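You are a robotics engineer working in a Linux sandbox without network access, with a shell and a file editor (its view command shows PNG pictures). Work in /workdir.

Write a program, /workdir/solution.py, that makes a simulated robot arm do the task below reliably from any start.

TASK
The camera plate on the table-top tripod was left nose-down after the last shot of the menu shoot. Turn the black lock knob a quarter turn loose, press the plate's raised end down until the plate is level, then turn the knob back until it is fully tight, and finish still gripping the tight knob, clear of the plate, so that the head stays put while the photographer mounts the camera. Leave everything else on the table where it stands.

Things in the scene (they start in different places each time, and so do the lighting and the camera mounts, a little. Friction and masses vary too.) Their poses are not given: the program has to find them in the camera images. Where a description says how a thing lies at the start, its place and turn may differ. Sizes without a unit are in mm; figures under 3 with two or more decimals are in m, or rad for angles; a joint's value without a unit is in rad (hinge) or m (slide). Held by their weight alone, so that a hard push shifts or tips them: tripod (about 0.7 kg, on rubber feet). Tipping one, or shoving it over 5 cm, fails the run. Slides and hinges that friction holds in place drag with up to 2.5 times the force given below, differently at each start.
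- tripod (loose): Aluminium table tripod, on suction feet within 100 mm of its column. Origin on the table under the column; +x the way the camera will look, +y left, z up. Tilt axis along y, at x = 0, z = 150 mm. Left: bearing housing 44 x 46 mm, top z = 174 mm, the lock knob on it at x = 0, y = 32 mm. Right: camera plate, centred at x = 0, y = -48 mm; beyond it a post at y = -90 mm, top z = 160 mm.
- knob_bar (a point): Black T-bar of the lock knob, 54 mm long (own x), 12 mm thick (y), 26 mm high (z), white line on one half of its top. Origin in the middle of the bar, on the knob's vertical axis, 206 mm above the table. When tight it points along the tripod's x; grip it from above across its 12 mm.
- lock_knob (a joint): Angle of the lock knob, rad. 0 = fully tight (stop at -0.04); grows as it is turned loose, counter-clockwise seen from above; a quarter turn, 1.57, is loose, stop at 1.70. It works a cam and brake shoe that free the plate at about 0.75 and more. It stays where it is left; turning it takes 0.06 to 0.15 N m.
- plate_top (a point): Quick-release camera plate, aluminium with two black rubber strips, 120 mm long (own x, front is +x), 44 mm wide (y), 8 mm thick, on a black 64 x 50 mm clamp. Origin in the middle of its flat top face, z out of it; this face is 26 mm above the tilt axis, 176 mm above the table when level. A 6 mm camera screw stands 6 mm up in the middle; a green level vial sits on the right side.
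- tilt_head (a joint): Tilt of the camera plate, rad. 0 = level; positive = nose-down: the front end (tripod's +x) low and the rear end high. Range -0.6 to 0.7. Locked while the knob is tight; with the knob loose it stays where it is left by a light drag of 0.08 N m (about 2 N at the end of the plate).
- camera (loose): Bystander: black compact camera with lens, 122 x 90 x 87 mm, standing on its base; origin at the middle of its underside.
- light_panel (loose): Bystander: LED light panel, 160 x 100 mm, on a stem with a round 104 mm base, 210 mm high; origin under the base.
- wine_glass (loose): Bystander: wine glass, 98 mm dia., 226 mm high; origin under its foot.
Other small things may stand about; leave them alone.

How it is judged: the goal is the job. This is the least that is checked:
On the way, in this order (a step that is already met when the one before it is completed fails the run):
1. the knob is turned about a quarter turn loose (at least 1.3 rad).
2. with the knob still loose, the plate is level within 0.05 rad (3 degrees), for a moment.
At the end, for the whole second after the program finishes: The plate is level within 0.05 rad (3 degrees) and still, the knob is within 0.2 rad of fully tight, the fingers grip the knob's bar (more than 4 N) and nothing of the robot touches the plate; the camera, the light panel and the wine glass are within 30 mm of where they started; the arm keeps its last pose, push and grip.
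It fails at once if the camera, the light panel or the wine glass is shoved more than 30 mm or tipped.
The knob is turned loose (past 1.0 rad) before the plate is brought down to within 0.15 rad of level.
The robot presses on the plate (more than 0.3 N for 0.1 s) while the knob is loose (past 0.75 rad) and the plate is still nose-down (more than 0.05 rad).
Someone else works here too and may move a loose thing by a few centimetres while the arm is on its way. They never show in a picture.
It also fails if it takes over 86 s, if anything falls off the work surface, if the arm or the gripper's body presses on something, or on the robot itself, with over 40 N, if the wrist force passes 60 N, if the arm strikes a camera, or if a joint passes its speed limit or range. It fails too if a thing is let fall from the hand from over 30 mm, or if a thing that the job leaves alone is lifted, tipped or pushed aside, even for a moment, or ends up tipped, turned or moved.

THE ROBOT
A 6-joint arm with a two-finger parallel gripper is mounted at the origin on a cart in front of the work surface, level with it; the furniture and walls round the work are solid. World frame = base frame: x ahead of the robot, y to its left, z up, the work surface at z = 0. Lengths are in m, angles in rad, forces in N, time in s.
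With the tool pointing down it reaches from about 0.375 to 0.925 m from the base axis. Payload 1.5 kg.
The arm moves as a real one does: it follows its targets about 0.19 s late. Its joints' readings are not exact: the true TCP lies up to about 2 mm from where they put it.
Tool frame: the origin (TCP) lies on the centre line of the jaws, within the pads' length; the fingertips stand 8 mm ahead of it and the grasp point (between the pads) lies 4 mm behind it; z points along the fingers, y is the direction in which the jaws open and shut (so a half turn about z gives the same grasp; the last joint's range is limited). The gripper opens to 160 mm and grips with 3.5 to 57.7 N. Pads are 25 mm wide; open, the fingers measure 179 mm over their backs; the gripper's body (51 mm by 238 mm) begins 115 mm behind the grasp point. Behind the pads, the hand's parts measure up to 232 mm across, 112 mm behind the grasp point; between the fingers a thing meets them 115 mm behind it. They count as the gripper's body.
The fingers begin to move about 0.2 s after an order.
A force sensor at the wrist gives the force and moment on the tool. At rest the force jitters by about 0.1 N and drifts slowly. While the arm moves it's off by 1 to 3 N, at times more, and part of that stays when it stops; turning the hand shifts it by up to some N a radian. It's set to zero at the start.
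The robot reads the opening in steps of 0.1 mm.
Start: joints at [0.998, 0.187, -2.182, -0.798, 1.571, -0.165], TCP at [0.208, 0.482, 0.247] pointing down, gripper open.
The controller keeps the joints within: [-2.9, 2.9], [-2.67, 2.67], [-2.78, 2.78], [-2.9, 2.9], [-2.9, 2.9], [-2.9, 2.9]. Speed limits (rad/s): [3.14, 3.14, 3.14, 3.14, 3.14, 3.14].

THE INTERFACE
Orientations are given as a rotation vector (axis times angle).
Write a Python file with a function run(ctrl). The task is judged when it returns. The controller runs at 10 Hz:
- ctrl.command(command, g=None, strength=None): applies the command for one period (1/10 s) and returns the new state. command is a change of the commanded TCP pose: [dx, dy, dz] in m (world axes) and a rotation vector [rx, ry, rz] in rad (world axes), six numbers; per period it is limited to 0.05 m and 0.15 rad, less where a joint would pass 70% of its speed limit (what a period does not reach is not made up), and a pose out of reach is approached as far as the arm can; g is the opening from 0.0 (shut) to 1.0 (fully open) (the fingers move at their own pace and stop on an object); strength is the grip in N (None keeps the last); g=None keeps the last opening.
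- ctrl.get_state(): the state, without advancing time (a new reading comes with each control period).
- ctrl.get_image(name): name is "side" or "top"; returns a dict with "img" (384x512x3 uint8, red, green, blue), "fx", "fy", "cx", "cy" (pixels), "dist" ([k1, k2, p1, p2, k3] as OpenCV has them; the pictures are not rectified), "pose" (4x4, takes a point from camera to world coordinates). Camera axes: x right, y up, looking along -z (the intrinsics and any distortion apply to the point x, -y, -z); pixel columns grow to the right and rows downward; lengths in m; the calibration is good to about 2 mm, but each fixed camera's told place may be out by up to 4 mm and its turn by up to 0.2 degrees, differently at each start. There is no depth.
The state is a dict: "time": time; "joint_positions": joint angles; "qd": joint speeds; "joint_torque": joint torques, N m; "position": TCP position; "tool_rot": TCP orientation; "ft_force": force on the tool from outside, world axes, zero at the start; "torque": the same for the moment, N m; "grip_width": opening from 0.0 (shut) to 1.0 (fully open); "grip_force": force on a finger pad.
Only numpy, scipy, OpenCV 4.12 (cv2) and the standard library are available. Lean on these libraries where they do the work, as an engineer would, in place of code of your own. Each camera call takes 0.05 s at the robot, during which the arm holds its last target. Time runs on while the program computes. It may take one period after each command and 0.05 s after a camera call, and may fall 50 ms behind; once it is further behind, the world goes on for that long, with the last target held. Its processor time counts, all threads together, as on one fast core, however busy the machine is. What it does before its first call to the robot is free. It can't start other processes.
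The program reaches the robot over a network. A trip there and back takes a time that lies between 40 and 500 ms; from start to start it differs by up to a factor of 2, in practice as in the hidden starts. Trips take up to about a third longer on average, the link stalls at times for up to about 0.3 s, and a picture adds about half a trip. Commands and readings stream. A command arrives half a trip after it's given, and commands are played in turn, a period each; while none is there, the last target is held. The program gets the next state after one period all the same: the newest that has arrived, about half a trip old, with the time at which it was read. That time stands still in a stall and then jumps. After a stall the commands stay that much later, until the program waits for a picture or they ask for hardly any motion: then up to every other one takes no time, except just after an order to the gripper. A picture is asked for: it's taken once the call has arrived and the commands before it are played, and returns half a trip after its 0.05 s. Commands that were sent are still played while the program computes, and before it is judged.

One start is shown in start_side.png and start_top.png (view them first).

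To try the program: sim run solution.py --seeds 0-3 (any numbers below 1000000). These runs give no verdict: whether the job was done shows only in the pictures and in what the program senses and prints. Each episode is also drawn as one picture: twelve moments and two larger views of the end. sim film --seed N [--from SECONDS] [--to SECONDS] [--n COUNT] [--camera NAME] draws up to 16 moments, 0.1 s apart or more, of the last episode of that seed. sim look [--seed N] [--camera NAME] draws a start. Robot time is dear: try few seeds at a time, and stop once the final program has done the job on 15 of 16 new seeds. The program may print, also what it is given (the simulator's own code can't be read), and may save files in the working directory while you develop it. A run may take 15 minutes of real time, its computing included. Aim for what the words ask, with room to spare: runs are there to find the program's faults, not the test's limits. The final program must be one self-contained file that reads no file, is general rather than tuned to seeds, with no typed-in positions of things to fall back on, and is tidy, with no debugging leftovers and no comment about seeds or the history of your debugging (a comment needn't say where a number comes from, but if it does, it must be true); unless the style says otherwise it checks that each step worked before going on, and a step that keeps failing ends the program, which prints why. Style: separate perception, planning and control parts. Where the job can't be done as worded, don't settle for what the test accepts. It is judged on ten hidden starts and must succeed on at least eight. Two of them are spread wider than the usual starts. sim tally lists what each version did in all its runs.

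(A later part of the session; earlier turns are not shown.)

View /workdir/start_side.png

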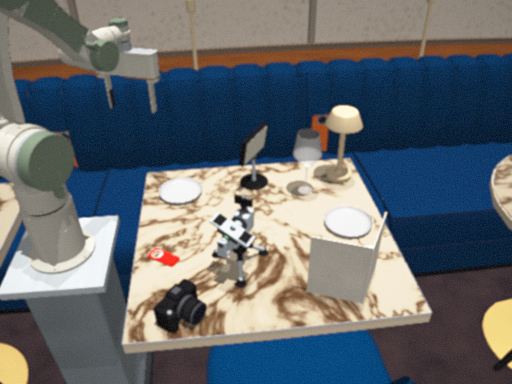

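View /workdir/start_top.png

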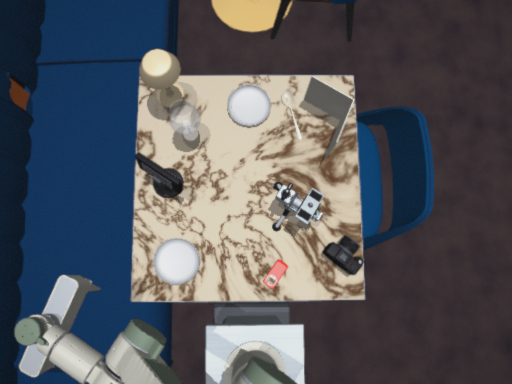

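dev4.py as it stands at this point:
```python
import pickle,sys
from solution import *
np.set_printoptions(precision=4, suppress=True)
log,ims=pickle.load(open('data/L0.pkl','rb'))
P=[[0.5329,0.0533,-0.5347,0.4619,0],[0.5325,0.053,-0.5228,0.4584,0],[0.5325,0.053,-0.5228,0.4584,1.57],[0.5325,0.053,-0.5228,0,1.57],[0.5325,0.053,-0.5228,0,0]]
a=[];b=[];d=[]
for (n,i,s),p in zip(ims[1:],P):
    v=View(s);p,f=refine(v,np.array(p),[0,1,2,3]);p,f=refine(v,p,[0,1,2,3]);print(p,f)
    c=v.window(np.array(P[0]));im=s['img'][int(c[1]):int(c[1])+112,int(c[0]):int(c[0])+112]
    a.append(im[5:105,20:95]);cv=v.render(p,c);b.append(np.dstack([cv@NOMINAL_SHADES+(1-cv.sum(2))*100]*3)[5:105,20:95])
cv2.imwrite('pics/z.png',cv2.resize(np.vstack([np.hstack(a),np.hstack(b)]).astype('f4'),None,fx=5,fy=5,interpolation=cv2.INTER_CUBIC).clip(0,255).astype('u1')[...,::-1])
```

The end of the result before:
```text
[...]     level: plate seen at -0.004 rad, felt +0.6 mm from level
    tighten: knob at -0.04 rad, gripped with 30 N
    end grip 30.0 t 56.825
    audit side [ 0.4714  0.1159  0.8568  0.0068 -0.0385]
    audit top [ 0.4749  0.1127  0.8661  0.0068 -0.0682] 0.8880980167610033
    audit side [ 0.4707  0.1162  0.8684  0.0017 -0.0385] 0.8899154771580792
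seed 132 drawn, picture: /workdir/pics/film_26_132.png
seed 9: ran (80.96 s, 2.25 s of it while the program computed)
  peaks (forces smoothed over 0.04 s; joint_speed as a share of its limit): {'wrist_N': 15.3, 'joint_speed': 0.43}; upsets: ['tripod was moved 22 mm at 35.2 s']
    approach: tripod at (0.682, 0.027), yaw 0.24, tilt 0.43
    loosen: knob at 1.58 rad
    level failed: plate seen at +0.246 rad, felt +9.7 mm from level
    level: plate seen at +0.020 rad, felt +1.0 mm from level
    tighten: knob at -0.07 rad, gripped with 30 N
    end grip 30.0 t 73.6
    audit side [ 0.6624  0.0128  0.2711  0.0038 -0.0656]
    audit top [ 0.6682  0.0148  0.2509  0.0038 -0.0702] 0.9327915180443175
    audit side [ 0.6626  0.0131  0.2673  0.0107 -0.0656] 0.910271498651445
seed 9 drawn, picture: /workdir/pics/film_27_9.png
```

```bash
cd /workdir; cat solution.py | sed -n 1,420p; awk 'length>100' solution.py
```

```text
"""Level the camera plate of a table tripod: loosen the knob, press the plate level, tighten.

Perception  fits a rendered model of the tripod to the camera pictures.
Planning    turns the tripod's pose into hand poses and paths.
Control     moves the arm, and feels for the knob and for the level plate.
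Task        runs the steps in order and checks each one.
"""
import itertools

import cv2
import numpy as np
from scipy.optimize import least_squares
from scipy.spatial.transform import Rotation

cv2.setNumThreads(1)

# The tripod, in its own frame (m).
TILT_AXIS = np.array([0.0, 0.0, 0.150])
PLATE_FROM_AXIS = np.array([0.0, -0.048, 0.026])
KNOB_CENTRE = np.array([0.0, 0.032, 0.206])
BAR_LENGTH, BAR_THICKNESS = 0.054, 0.012
QUARTER_TURN = np.pi / 2

# The robot.
PERIOD = 0.1
FULL_OPENING = 0.160
TIP_AHEAD = 0.008
FINGER_THICKNESS = 0.0095
REACH = (0.375, 0.925)

# A tripod pose is an array with these entries.
X, Y, YAW, TILT, KNOB = range(5)


class StepFailed(Exception):
    """A step did not work; the message says why."""


def rot_y(angle):
    return cv2.Rodrigues(np.array([0.0, angle, 0.0]))[0]


def rot_z(angle):
    return cv2.Rodrigues(np.array([0.0, 0.0, angle]))[0]


def frames(pose):
    """World rotation and origin of each rigid part of the tripod."""
    turn, tilt = rot_z(pose[YAW]), rot_y(pose[TILT])
    origin = np.array([pose[X], pose[Y], 0.0])
    return {
        "stand": (turn, origin),
        "plate": (turn @ tilt, origin + turn @ (TILT_AXIS + tilt @ PLATE_FROM_AXIS)),
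        "knob": (turn @ rot_z(pose[KNOB]), origin + turn @ KNOB_CENTRE),
    }


# ---------------------------------------------------------------------------------------------
# Perception
# ---------------------------------------------------------------------------------------------

BLACK, BRIGHT, GREY = (255, 0, 0), (0, 255, 0), (0, 0, 255)  # one render channel per shade
NOMINAL_SHADES = np.float32([50, 220, 140])
NOMINAL_TABLE = 200
WINDOW = 112  # side of the square of pixels that holds the tripod
FIT_STEP = np.array([0.001, 0.001, 0.02, 0.03, 0.1])
MIN_FIT = 0.5  # least likeness between model and picture


def box(xs, ys, zs):
    """Corners of a box given in mm."""
    return np.array(list(itertools.product(xs, ys, zs))) / 1000


def rod(start, end, radius):
    """Rim points of a cylinder given in mm."""
    start, end = np.array(start, float), np.array(end, float)
    angles = np.linspace(0, 2 * np.pi, 12, endpoint=False)
    ring = radius * np.c_[np.cos(angles), np.sin(angles)] @ np.linalg.svd([end - start])[2][1:]
    return np.vstack([start + ring, end + ring]) / 1000


def tripod_solids():
    """Convex solids (points, shade) of each rigid part, in the order in which they are painted.

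    Sizes that the task does not give were measured in the camera pictures.
    """
    leg = [(rod((80, 0, 0), (80, 0, 5), 14), BLACK),
           (rod((80, 0, 17), (40, 0, 50), 4), BRIGHT),
           (rod((40, 0, 50), (5, 0, 78), 7.5), BLACK)]
    stand = [(points @ rot_z(a).T, shade) for a in np.radians([60, 180, 300])
             for points, shade in leg]
    stand += [(rod((0, 0, 60), (0, 0, 113), 20), BLACK),  # hub
              (box((-19, 19), (-96, 55), (113, 122)), GREY),  # yoke
              (box((-22, 22), (9, 55), (112, 174)), GREY),  # housing
              (box((-22, 22), (9, 55), (174,)), BRIGHT),
              (rod((0, 32, 174), (0, 32, 193), 12.5), BLACK),  # knob stem
              (rod((0, 0, 150), (0, 5, 150), 23), BLACK),  # brake
              (rod((0, -24, 150), (0, 0, 150), 12), BRIGHT),  # axle
              (box((-11, 11), (-96, -84), (122, 160)), GREY),  # post
              (box((-11, 11), (-96, -84), (160,)), BRIGHT)]
    plate = [(box((-32, 32), (-25, 25), (-16, -8)), BLACK),  # clamp
             (box((-60, 60), (-22, 22), (-8, 0)), GREY),
             (box((-60, 60), (-22, 22), (0,)), BRIGHT),
             (box((28.5, 51.5), (-18, 18), (0,)), BLACK),  # rubber strips
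             (box((-51.5, -28.5), (-18, 18), (0,)), BLACK),
             (rod((0, 0, 0), (0, 0, 2), 7.5), GREY)]  # screw and its seat
    knob = [(box((-27, 27), (-6, 6), (-13, 13)), BLACK),
            (box((3, 25), (-3, 3), (13,)), GREY)]  # white line
    return {"stand": stand, "plate": plate, "knob": knob}


SOLIDS = tripod_solids()


def smooth(picture, sigma):
    return cv2.GaussianBlur(picture, (0, 0), sigma) if sigma else picture


class View:
    """A calibrated picture. Its red channel is used: the table's veins are faintest there."""

    def __init__(self, shot):
        self.red = shot["img"][..., 0].astype(np.float32)
        self.matrix = np.array([[shot["fx"], 0, shot["cx"]], [0, shot["fy"], shot["cy"]], [0, 0, 1]])
        self.dist = np.asarray(shot["dist"], float)
        pose = np.asarray(shot["pose"], float)
        self.axes, self.origin = pose[:3, :3] * [1, -1, -1], pose[:3, 3]

    def project(self, points):
        local = (np.atleast_2d(points) - self.origin) @ self.axes
        return cv2.projectPoints(local, np.zeros(3), np.zeros(3), self.matrix, self.dist)[0][:, 0]

    def point_at_height(self, pixel, height):
        flat = cv2.undistortPoints(np.array([[pixel]], float), self.matrix, self.dist)[0, 0]
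        ray = self.axes @ [*flat, 1.0]
        return self.origin + ray * (height - self.origin[2]) / ray[2]

    def window(self, pose):
        """Top left pixel of the window round the tripod."""
        return np.round(self.project([pose[X], pose[Y], 0.1])[0]) - WINDOW // 2

    def crop(self, corner, size):
        return cv2.getRectSubPix(self.red, (size, size), tuple(corner + (size - 1) / 2))

    def render(self, pose, corner, blur=0.7, oversample=4):
        """How much of each pixel of the window each shade covers."""
        solids = []
        for name, (turn, origin) in frames(pose).items():
            from_above = (self.origin - origin) @ turn[:, 2] > 0
            solids += [(points @ turn.T + origin, shade)
                       for points, shade in SOLIDS[name][::1 if from_above else -1]]
        pixels = self.project(np.vstack([points for points, _ in solids]))
        pixels = np.round(((pixels - corner + 0.5) * oversample - 0.5) * 16).astype(np.int32)
        canvas = np.zeros((WINDOW * oversample, WINDOW * oversample, 3), np.uint8)
        first = 0
        for points, shade in solids:
            outline = cv2.convexHull(pixels[first:first + len(points)])
            cv2.fillConvexPoly(canvas, outline, shade, cv2.LINE_8, 4)
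            first += len(points)
        cover = cv2.resize(canvas, (WINDOW, WINDOW), interpolation=cv2.INTER_AREA)
        return smooth(np.float32(cover) / 255, blur)


class Comparison:
    """Model against picture near one pose; shades and background come from the picture."""

    def __init__(self, view, pose, blur=0.0):
        self.view, self.corner, self.blur = view, view.window(pose), np.hypot(0.7, blur)
        picture, cover = view.crop(self.corner, WINDOW), view.render(pose, self.corner)
        self.mask = cv2.dilate(cover.sum(2), np.ones((3, 3))) > 0.2
        outside = np.float32(~self.mask)
        background = smooth(picture * outside, 2.5) / (smooth(outside, 2.5) + 1e-6)
        self.seen, self.background = smooth(picture, blur)[self.mask], background[self.mask]
        self.contrast = self.seen.std() + 1.0
        shades = np.linalg.lstsq(*self._terms(pose), rcond=None)[0]
        self.shades = np.tile(shades, (len(self.seen), 1))
        if not blur:  # in the fine fit, allow for the shadows that the hand casts on the metal
            metal = np.float32((cover[..., 1:].sum(2) > 0.85) & (cover.sum(2) > 0.95))
            light = (smooth(metal * picture, 2.5) + 3) / (smooth(metal * (cover @ shades), 2.5) + 3)
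            self.shades[:, 1:] *= light[self.mask, None]

    def _terms(self, pose):
        cover = self.view.render(pose, self.corner, self.blur)[self.mask]
        return cover, self.seen - (1 - cover.sum(1)) * self.background

    def residual(self, pose):
        cover, foreground = self._terms(pose)
        return ((cover * self.shades).sum(1) - foreground) / self.contrast


def likeness(view, pose):
    """Correlation of the picture with the model's black and metal, inside its outline."""
    corner = view.window(pose)
    cover = view.render(pose, corner)
    inside = cover.sum(2) > 0.9
    return np.nan_to_num(np.corrcoef(cover[inside] @ NOMINAL_SHADES,
                                     view.crop(corner, WINDOW)[inside])[0, 1])


def refine(view, pose, free):
    """Fit the free entries of a pose to the picture. Returns the pose and its likeness."""
    steps = np.diag(FIT_STEP)[free]
    for blur in (1.5, 0.0):
        compare = Comparison(view, pose, blur).residual

        def residual(z):
            return compare(pose + z @ steps)

        def jacobian(z):
            return np.array([residual(z + e) - residual(z - e) for e in np.eye(len(z))]).T / 2

        fit = least_squares(residual, np.zeros(len(free)), jacobian, loss="soft_l1",
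                            f_scale=0.3, x_scale=5.0, ftol=2e-3, max_nfev=6)
        pose = pose + fit.x @ steps
    return pose, likeness(view, pose)


def match(view, pose, radius):
    """Slide the rendered pose over the picture by up to `radius` pixels. Returns (score, pose)."""
    corner = view.window(pose)
    cover = view.render(pose, corner, blur=1.2, oversample=2)
    template = cover @ NOMINAL_SHADES + (1 - cover.sum(2)) * NOMINAL_TABLE
    mask = (cover.sum(2) > 0.3).astype(np.float32)
    region = smooth(view.crop(corner - radius, WINDOW + 2 * radius), 1.0)
    scores = cv2.matchTemplate(region, template, cv2.TM_CCOEFF_NORMED, mask=mask)
    scores[~(np.abs(scores) <= 1)] = 0  # featureless regions divide by zero
    _, score, _, peak = cv2.minMaxLoc(scores)
    pixel = view.project(TILT_AXIS + [pose[X], pose[Y], 0])[0] + peak - radius
    return score, np.r_[view.point_at_height(pixel, TILT_AXIS[2])[:2], pose[YAW:]]


def best_fit(view, guesses, radius, free, keep):
    """Match all the guesses, refine the `keep` best and return the winner with its likeness."""
    matches = sorted((match(view, guess, radius) for guess in guesses), key=lambda m: -m[0])
    return max((refine(view, pose, free) for _, pose in matches[:keep]), key=lambda f: f[1])


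class Tracker:
    """Keeps the tripod's pose. The arm hides it from above, so the side camera follows it."""

    def __init__(self, ctrl):
        self.ctrl = ctrl
        self.pose = None
        self.side_error = np.zeros(5)  # what the side camera reports, less the true pose

    def find(self):
        """Search all of the arm's reach from above, and confirm the find from the side."""
        top, side = View(self.ctrl.get_image("top")), View(self.ctrl.get_image("side"))
        guesses = [np.array([x, y, yaw, 0.4, 0.0])
                   for x in np.linspace(REACH[0] + 0.1, REACH[1] - 0.15, 2)
                   for y in np.linspace(-0.25, 0.25, 3)
                   for yaw in np.linspace(-np.pi, np.pi, 30, endpoint=False)]
        above, top_fit = best_fit(top, guesses, 54, [X, Y, YAW, TILT], keep=3)
        guesses = [np.r_[above[:TILT], tilt, 0.0] for tilt in np.arange(0.1, 0.75, 0.1)]
        beside, side_fit = best_fit(side, guesses, 6, [X, Y, TILT], keep=1)
        above, top_fit = refine(top, np.r_[above[:TILT], beside[TILT:]], [X, Y, YAW])
        if min(top_fit, side_fit) < MIN_FIT:
            raise StepFailed(f"no tripod in the pictures (fits {top_fit:.2f}, {side_fit:.2f})")
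        self.pose = np.r_[(above[:2] + beside[:2]) / 2, above[YAW], beside[TILT], 0.0]
        self.side_error = refine(side, beside, [X, Y, YAW, TILT])[0] - self.pose
        self.side_error[TILT] = 0.0

    def look(self):
        """The tripod's pose as the side camera sees it now."""
        side = View(self.ctrl.get_image("side"))
        guesses = [self.pose + self.side_error + [0, 0, turn, 0, 0]
                   for turn in np.linspace(-0.45, 0.45, 7)]
        seen, fit = best_fit(side, guesses, 32, [X, Y, YAW, TILT], keep=2)
        if fit < MIN_FIT:
            raise StepFailed(f"lost sight of the tripod (fit {fit:.2f})")
        return seen - self.side_error

    def shift(self, offset):
        """Take in a correction of the position that was found by touch."""
        self.pose[:2] += offset[:2]
        self.side_error[:2] -= offset[:2]


# ---------------------------------------------------------------------------------------------
# Planning
# ---------------------------------------------------------------------------------------------

TRAVEL_HEIGHT = 0.32
HOVER_HEIGHT = 0.240  # fingertips just above the knob, the tripod's highest part
GRIP_HEIGHT = 0.212  # fingertips above the wider hub at the foot of the bar
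ROUND_BAR_OPENING = BAR_LENGTH + 0.026  # the hand can turn about the bar
RELEASE_OPENING = BAR_THICKNESS + 0.026
WIDE_OPENING = 0.130  # misses the bar even if someone shifts the tripod during the descent
PRESS_ARM = 0.050  # from the middle of the plate to the fingers' outer edges
PRESS_Y = -0.040  # towards the column's side of the plate, where a push tips the tripod less
PRESS_OPENING = 2 * (PRESS_ARM - FINGER_THICKNESS)
PRESS_LEAD = 0.12  # the press begins this much tilt above the plate
UP = np.array([0.0, 0.0, 1.0])


def tool_rotation(heading):
    """The tool pointing down, with its x axis at `heading`; the jaws open across that."""
    return Rotation.from_euler("xz", [np.pi, heading])


def direction(heading):
    return np.array([np.cos(heading), np.sin(heading), 0.0])


def knob_position(pose):
    """TCP position for gripping the knob."""
    return at_height(frames(pose)["knob"][1], GRIP_HEIGHT)


def at_height(position, height):
    return np.r_[position[:2], height]


def wrist_flip(pose, position, heading, wrist_angle):
    """Whole half turns to add to the tripod's yaw so that the last joint works mid-range."""
    base_turn = np.arctan2(pose[Y], pose[X]) - np.arctan2(position[1], position[0])
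    mid_range = heading + wrist_angle + base_turn
    return np.pi * np.round((mid_range - pose[YAW] - QUARTER_TURN / 2) / np.pi)


def press_position(pose, tilt):
    """TCP position at which the rear finger rests on the plate at the given tilt.

    The finger follows one spot of the plate round the tilt axis, so it does not scrape. The jaws
    are spread along the plate: the front finger meets it just as it comes level, and stops it.
    """
    spot = TILT_AXIS + rot_y(tilt) @ [-PRESS_ARM, PRESS_Y, PLATE_FROM_AXIS[2]]
    turn, origin = frames(pose)["stand"]
    return origin + turn @ (spot + [PRESS_ARM, 0.0, TIP_AHEAD])


def press_path(pose):
    """TCP position for each period of the press, slow where the plate comes level."""
    tilt = max(pose[TILT], 0.0) + PRESS_LEAD
    while tilt > -0.12:
        yield press_position(pose, tilt)
        tilt -= PERIOD * np.interp(tilt, [0.05, 0.13], [0.035, 0.12])


def eased(duration):
    """Progress from 0 to 1, one value a period, with a smooth start and stop."""
    count = int(np.ceil(max(duration, 0.3) / PERIOD))
    return (1 - np.cos(np.pi * np.arange(1, count + 1) / count)) / 2


def line(start, end):
    return lambda s: start + s * (end - start)


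def swing(start, end):
    """Path that goes round the robot's base, and so stays within reach."""
    polar = line(*(np.array([np.hypot(p[0], p[1]), np.arctan2(p[1], p[0]), p[2]])
                   for p in (start, end)))

    def path(s):
        radius, bearing, height = polar(s)
        return radius * direction(bearing) + height * UP
    return path


# ---------------------------------------------------------------------------------------------
# Control
# ---------------------------------------------------------------------------------------------

LIGHT_GRIP, FIRM_GRIP = 5.0, 30.0
TOUCH_MOMENT = 0.08  # a finger touches something from the side
BUMP_FORCE = 8.0
LEVEL_FORCE = 9.0  # well above the tilt's drag: both fingers are on the plate
LEAN_FORCE = 10.0
STOP_MOMENT = 0.07  # rise above the knob's drag that marks its stop
PRESS_GIVE, LEAN_GIVE = 3e-5, 2e-5  # m a period for each N of force error
TURN_RATE = 0.85


class Arm:
    """Keeps the tool pointing down, and steers its position and heading."""

    def __init__(self, ctrl):
        self.ctrl = ctrl
        self.state = ctrl.get_state()
        self.adopt_measured_pose()
        tool_x = self.rotation.apply([1, 0, 0])
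        self.heading = np.arctan2(tool_x[1], tool_x[0])

    @property
    def width(self):
        return self.state["grip_width"] * FULL_OPENING

    def adopt_measured_pose(self):
        """Commands are increments, so their running sum is tied to a reading taken at rest."""
        self.target = np.array(self.state["position"])
        self.rotation = Rotation.from_rotvec(self.state["tool_rot"])

    def step(self, position=None, heading=None, opening=None, strength=None):
        """One control period towards the given targets."""
        position = self.target if position is None else position
        heading = self.heading if heading is None else heading
        rotation = tool_rotation(heading)
        change = np.r_[position - self.target, (rotation * self.rotation.inv()).as_rotvec()]
        self.target, self.heading, self.rotation = position, heading, rotation
        g = None if opening is None else float(np.clip(opening / FULL_OPENING, 0, 1))
        self.state = self.ctrl.command(change, g, strength)

    def reading(self):
        """Hold still until a fresh state arrives."""
        before = self.state["time"]
        while self.state["time"] <= before:
            self.step()
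        return self.state

    def wait_for(self, condition, readings):
        for _ in range(readings):
            if condition():
                return True
            self.reading()
        return condition()

    def wrench(self):
        """Mean force and moment at the wrist while holding still."""
        self.matrix = np.array([[shot["fx"], 0, shot["cx"]], [0, shot["fy"], shot["cy"]], [0, 0, 1]])
        return f"tripod at ({pose[X]:.3f}, {pose[Y]:.3f}), yaw {pose[YAW]:.2f}, tilt {pose[TILT]:.2f}"
```

```bash
cd /workdir; python3 - <<'E'
s=open('solution.py').read()
s=s.replace('''np.array([[shot["fx"], 0, shot["cx"]], [0, shot["fy"], shot["cy"]], [0, 0, 1]])''','''np.array([[shot["fx"], 0, shot["cx"]],
                                [0, shot["fy"], shot["cy"]],
                                [0, 0, 1]])''')
s=s.replace('''f"tripod at ({pose[X]:.3f}, {pose[Y]:.3f}), yaw {pose[YAW]:.2f}, tilt {pose[TILT]:.2f}"''','''f"tripod at {pose[:2].round(3)}, yaw {pose[YAW]:.2f}, tilt {pose[TILT]:.2f}"''')
s=s.replace("best_fit(side, guesses, 6,","best_fit(side, guesses, 10,")
s=s.replace("# misses the bar even if someone shifts the tripod during the descent","# leaves room for a shift of the tripod during the descent")
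open('solution.py','w').write(s)
E
sim run solution.py --seeds 2000-2003; sim run solution.py --seeds 2004-2007
```

```text
seed 2000: ran (57.63 s, 2.89 s of it while the program computed)
  peaks (forces smoothed over 0.04 s; joint_speed as a share of its limit): {'wrist_N': 15.47, 'joint_speed': 0.41}; upsets: ['tripod was moved 18 mm at 6.4 s']
  printed:
    approach: tripod at [0.556 0.038], yaw 0.22, tilt 0.40
    loosen: knob at 1.57 rad
    level: plate seen at -0.008 rad, felt +0.8 mm from level
    tighten: knob at -0.04 rad, gripped with 30 N
seed 2001: ran (56.74 s, 2.52 s of it while the program computed)
  peaks (forces smoothed over 0.04 s; joint_speed as a share of its limit): {'wrist_N': 14.71, 'joint_speed': 0.41}
  printed:
    approach: tripod at [ 0.614 -0.092], yaw 0.78, tilt 0.35
    loosen: knob at 1.59 rad
    level: plate seen at +0.003 rad, felt +0.9 mm from level
    tighten: knob at -0.05 rad, gripped with 30 N
seed 2002: ran (58.46 s, 2.51 s of it while the program computed)
  peaks (forces smoothed over 0.04 s; joint_speed as a share of its limit): {'wrist_N': 15.28, 'joint_speed': 0.41}
  printed:
    approach: tripod at [0.573 0.006], yaw -0.73, tilt 0.42
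    loosen: knob at 1.57 rad
    level: plate seen at +0.004 rad, felt +0.7 mm from level
    tighten: knob at -0.03 rad, gripped with 30 N
seed 2003: ran (56.77 s, 2.48 s of it while the program computed)
  peaks (forces smoothed over 0.04 s; joint_speed as a share of its limit): {'wrist_N': 15.18, 'joint_speed': 0.41}
  printed:
    approach: tripod at [0.557 0.119], yaw 0.87, tilt 0.51
    loosen: knob at 1.57 rad
    level: plate seen at -0.013 rad, felt +0.8 mm from level
    tighten: knob at -0.04 rad, gripped with 30 N
seed 2000 drawn, picture: /workdir/pics/film_31_2000.png
seed 2001 drawn, picture: /workdir/pics/film_31_2001.png
seed 2002 drawn, picture: /workdir/pics/film_31_2002.png
seed 2003 drawn, picture: /workdir/pics/film_31_2003.png
4 run
seed 2004: ran (56.22 s, 2.23 s of it while the program computed)
  peaks (forces smoothed over 0.04 s; joint_speed as a share of its limit): {'wrist_N': 13.8, 'joint_speed': 0.41}; upsets: ['tripod was moved 35 mm at 6.1 s']
  printed:
    approach: tripod at [ 0.473 -0.088], yaw -0.24, tilt 0.39
    loosen: knob at 1.56 rad
    level: plate seen at -0.002 rad, felt +0.5 mm from level
    tighten: knob at -0.03 rad, gripped with 30 N
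seed 2005: ran (67.11 s, 2.91 s of it while the program computed)
  peaks (forces smoothed over 0.04 s; joint_speed as a share of its limit): {'wrist_N': 15.28, 'joint_speed': 0.43}; upsets: ['tripod was moved 27 mm at 29.0 s']
  printed:
    approach: tripod at [0.519 0.026], yaw 0.46, tilt 0.22
    loosen: knob at 1.58 rad
    level: plate seen at +0.004 rad, felt +0.7 mm from level
    tighten: knob at -0.05 rad, gripped with 30 N
seed 2006: ran (56.68 s, 2.2 s of it while the program computed)
  peaks (forces smoothed over 0.04 s; joint_speed as a share of its limit): {'wrist_N': 13.9, 'joint_speed': 0.41}; upsets: ['tripod was moved 24 mm at 6.5 s']
  printed:
    approach: tripod at [0.598 0.076], yaw -0.04, tilt 0.32
    loosen: knob at 1.57 rad
    level: plate seen at +0.023 rad, felt +0.8 mm from level
    tighten: knob at -0.05 rad, gripped with 30 N
seed 2007: ran (56.29 s, 2.66 s of it while the program computed)
  peaks (forces smoothed over 0.04 s; joint_speed as a share of its limit): {'wrist_N': 13.94, 'joint_speed': 0.41}; upsets: ['tripod was moved 34 mm at 6.9 s']
  printed:
    approach: tripod at [ 0.537 -0.067], yaw -0.30, tilt 0.33
    loosen: knob at 1.56 rad
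    level: plate seen at -0.011 rad, felt +0.7 mm from level
    tighten: knob at -0.03 rad, gripped with 30 N
seed 2004 drawn, picture: /workdir/pics/film_35_2004.png
seed 2005 drawn, picture: /workdir/pics/film_35_2005.png
seed 2006 drawn, picture: /workdir/pics/film_35_2006.png
seed 2007 drawn, picture: /workdir/pics/film_35_2007.png
4 run
```

```bash
cd /workdir; sim run solution.py --seeds 2008-2011 | grep -v drawn; sim run solution.py --seeds 2012-2015 | grep -v drawn; python3 -c "
import cv2,glob,numpy as np
r=[]
for s in range(2000,2016):
    im=cv2.imread(glob.glob(f'pics/film_*_{s}.png')[0]);c=im[730:1030,800:1080].copy();c=cv2.resize(c,None,fx=1.4,fy=1.4,interpolation=cv2.INTER_CUBIC);cv2.putText(c,str(s),(5,20),0,.7,(0,255,255),2);r.append(c)
cv2.imwrite('pics/z.png',np.vstack([np.hstack(r[i:i+4]) for i in range(0,16,4)]))"; sim tally
```

View /workdir/pics/z.png

```text
seed 2008: ran (57.18 s, 2.13 s of it while the program computed)
  peaks (forces smoothed over 0.04 s; joint_speed as a share of its limit): {'wrist_N': 13.94, 'joint_speed': 0.41}
  printed:
    approach: tripod at [0.651 0.096], yaw -0.59, tilt 0.32
    loosen: knob at 1.58 rad
    level: plate seen at +0.003 rad, felt +0.9 mm from level
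    tighten: knob at -0.04 rad, gripped with 30 N
seed 2009: ran (55.03 s, 2.47 s of it while the program computed)
  peaks (forces smoothed over 0.04 s; joint_speed as a share of its limit): {'wrist_N': 13.26, 'joint_speed': 0.41}; upsets: ['tripod was moved 31 mm at 6.9 s']
  printed:
    approach: tripod at [ 0.552 -0.075], yaw -0.57, tilt 0.33
    loosen: knob at 1.57 rad
    level: plate seen at -0.008 rad, felt +0.6 mm from level
    tighten: knob at -0.04 rad, gripped with 30 N
seed 2010: ran (58.93 s, 3.34 s of it while the program computed)
  peaks (forces smoothed over 0.04 s; joint_speed as a share of its limit): {'wrist_N': 13.94, 'joint_speed': 0.41}
  printed:
    approach: tripod at [ 0.624 -0.043], yaw -0.45, tilt 0.49
    loosen: knob at 1.57 rad
    level: plate seen at +0.007 rad, felt +0.9 mm from level
    tighten: knob at -0.04 rad, gripped with 30 N
seed 2011: ran (60.68 s, 3.27 s of it while the program computed)
  peaks (forces smoothed over 0.04 s; joint_speed as a share of its limit): {'wrist_N': 13.58, 'joint_speed': 0.44}; upsets: ['tripod was moved 30 mm at 10.1 s']
  printed:
    approach: tripod at [ 0.659 -0.005], yaw -0.29, tilt 0.41
    loosen: knob at 1.53 rad
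    level: plate seen at -0.014 rad, felt +1.0 mm from level
    tighten: knob at -0.04 rad, gripped with 30 N
4 run
seed 2012: ran (58.94 s, 2.16 s of it while the program computed)
  peaks (forces smoothed over 0.04 s; joint_speed as a share of its limit): {'wrist_N': 16.6, 'joint_speed': 0.41}
  printed:
    approach: tripod at [ 0.433 -0.125], yaw -0.26, tilt 0.45
    loosen: knob at 1.56 rad
    level: plate seen at -0.012 rad, felt +0.4 mm from level
    tighten: knob at -0.04 rad, gripped with 30 N
seed 2013: ran (56.98 s, 2.45 s of it while the program computed)
  peaks (forces smoothed over 0.04 s; joint_speed as a share of its limit): {'wrist_N': 13.32, 'joint_speed': 0.41}; upsets: ['tripod was moved 24 mm at 6.8 s']
  printed:
    approach: tripod at [ 0.642 -0.003], yaw 0.20, tilt 0.45
    loosen: knob at 1.56 rad
    level: plate seen at +0.001 rad, felt +0.9 mm from level
    tighten: knob at -0.04 rad, gripped with 30 N
seed 2014: ran (58.86 s, 2.28 s of it while the program computed)
  peaks (forces smoothed over 0.04 s; joint_speed as a share of its limit): {'wrist_N': 13.35, 'joint_speed': 0.41}; upsets: ['tripod was moved 28 mm at 6.7 s']
  printed:
    approach: tripod at [0.608 0.018], yaw 0.31, tilt 0.45
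    loosen: knob at 1.58 rad
    level: plate seen at -0.017 rad, felt +0.8 mm from level
    tighten: knob at -0.04 rad, gripped with 30 N
seed 2015: ran (55.02 s, 2.18 s of it while the program computed)
  peaks (forces smoothed over 0.04 s; joint_speed as a share of its limit): {'wrist_N': 14.22, 'joint_speed': 0.41}; upsets: ['tripod was moved 31 mm at 6.2 s']
  printed:
    approach: tripod at [0.531 0.051], yaw 0.85, tilt 0.29
    loosen: knob at 1.58 rad
    level: plate seen at -0.001 rad, felt +0.7 mm from level
    tighten: knob at -0.05 rad, gripped with 30 N
4 run
version 1, cap.py: 1 runs, on seeds 0; peak wrist force 0 N, highest fall 0 mm, largest shift of a thing to be left alone 0 mm
version 2, cap.py: 11 runs, on seeds 1-11; peak wrist force 0 N, highest fall 0 mm, largest shift of a thing to be left alone 0 mm
version 3, logged.py: 1 runs, on seeds 0; peak wrist force 12 N, highest fall 0 mm, largest shift of a thing to be left alone 0 mm
version 4, logged.py: 1 runs, on seeds 0; peak wrist force 22 N, highest fall 0 mm, largest shift of a thing to be left alone 0 mm
version 5, logged.py: 1 runs, on seeds 0; peak wrist force 14 N, highest fall 0 mm, largest shift of a thing to be left alone 0 mm
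version 6, logged.py: 8 runs, on seeds 0-1,3-4,6,8-10; peak wrist force 16 N, highest fall 0 mm, largest shift of a thing to be left alone 0 mm
version 7, logged.py: 4 runs, on seeds 9,103,132,145; peak wrist force 15 N, highest fall 0 mm, largest shift of a thing to be left alone 0 mm
version 8, solution.py as it stands: 16 runs, on seeds 2000-2015; peak wrist force 17 N, highest fall 0 mm, largest shift of a thing to be left alone 0 mm
```

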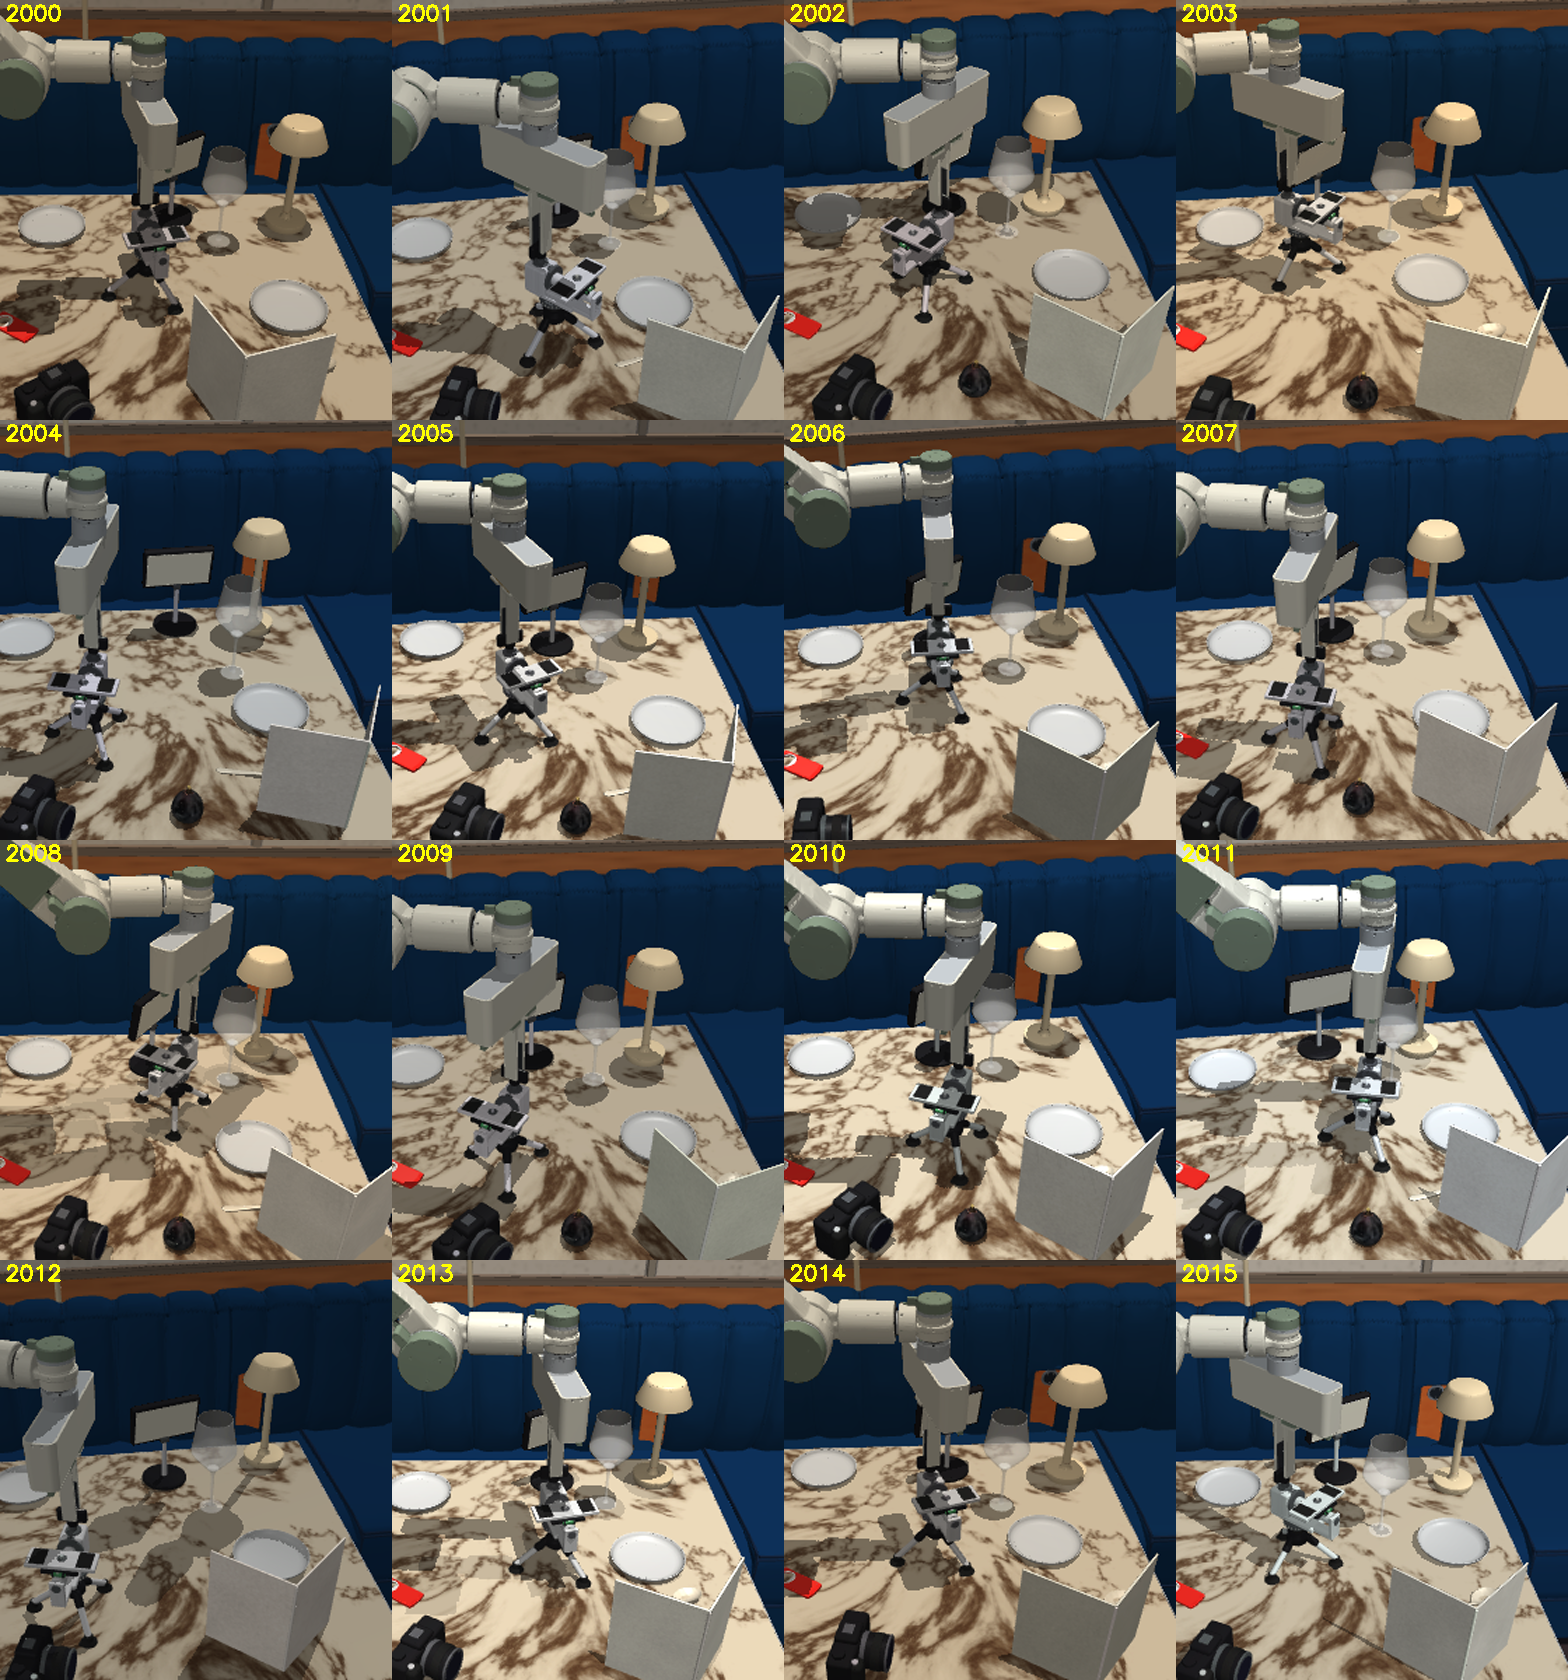

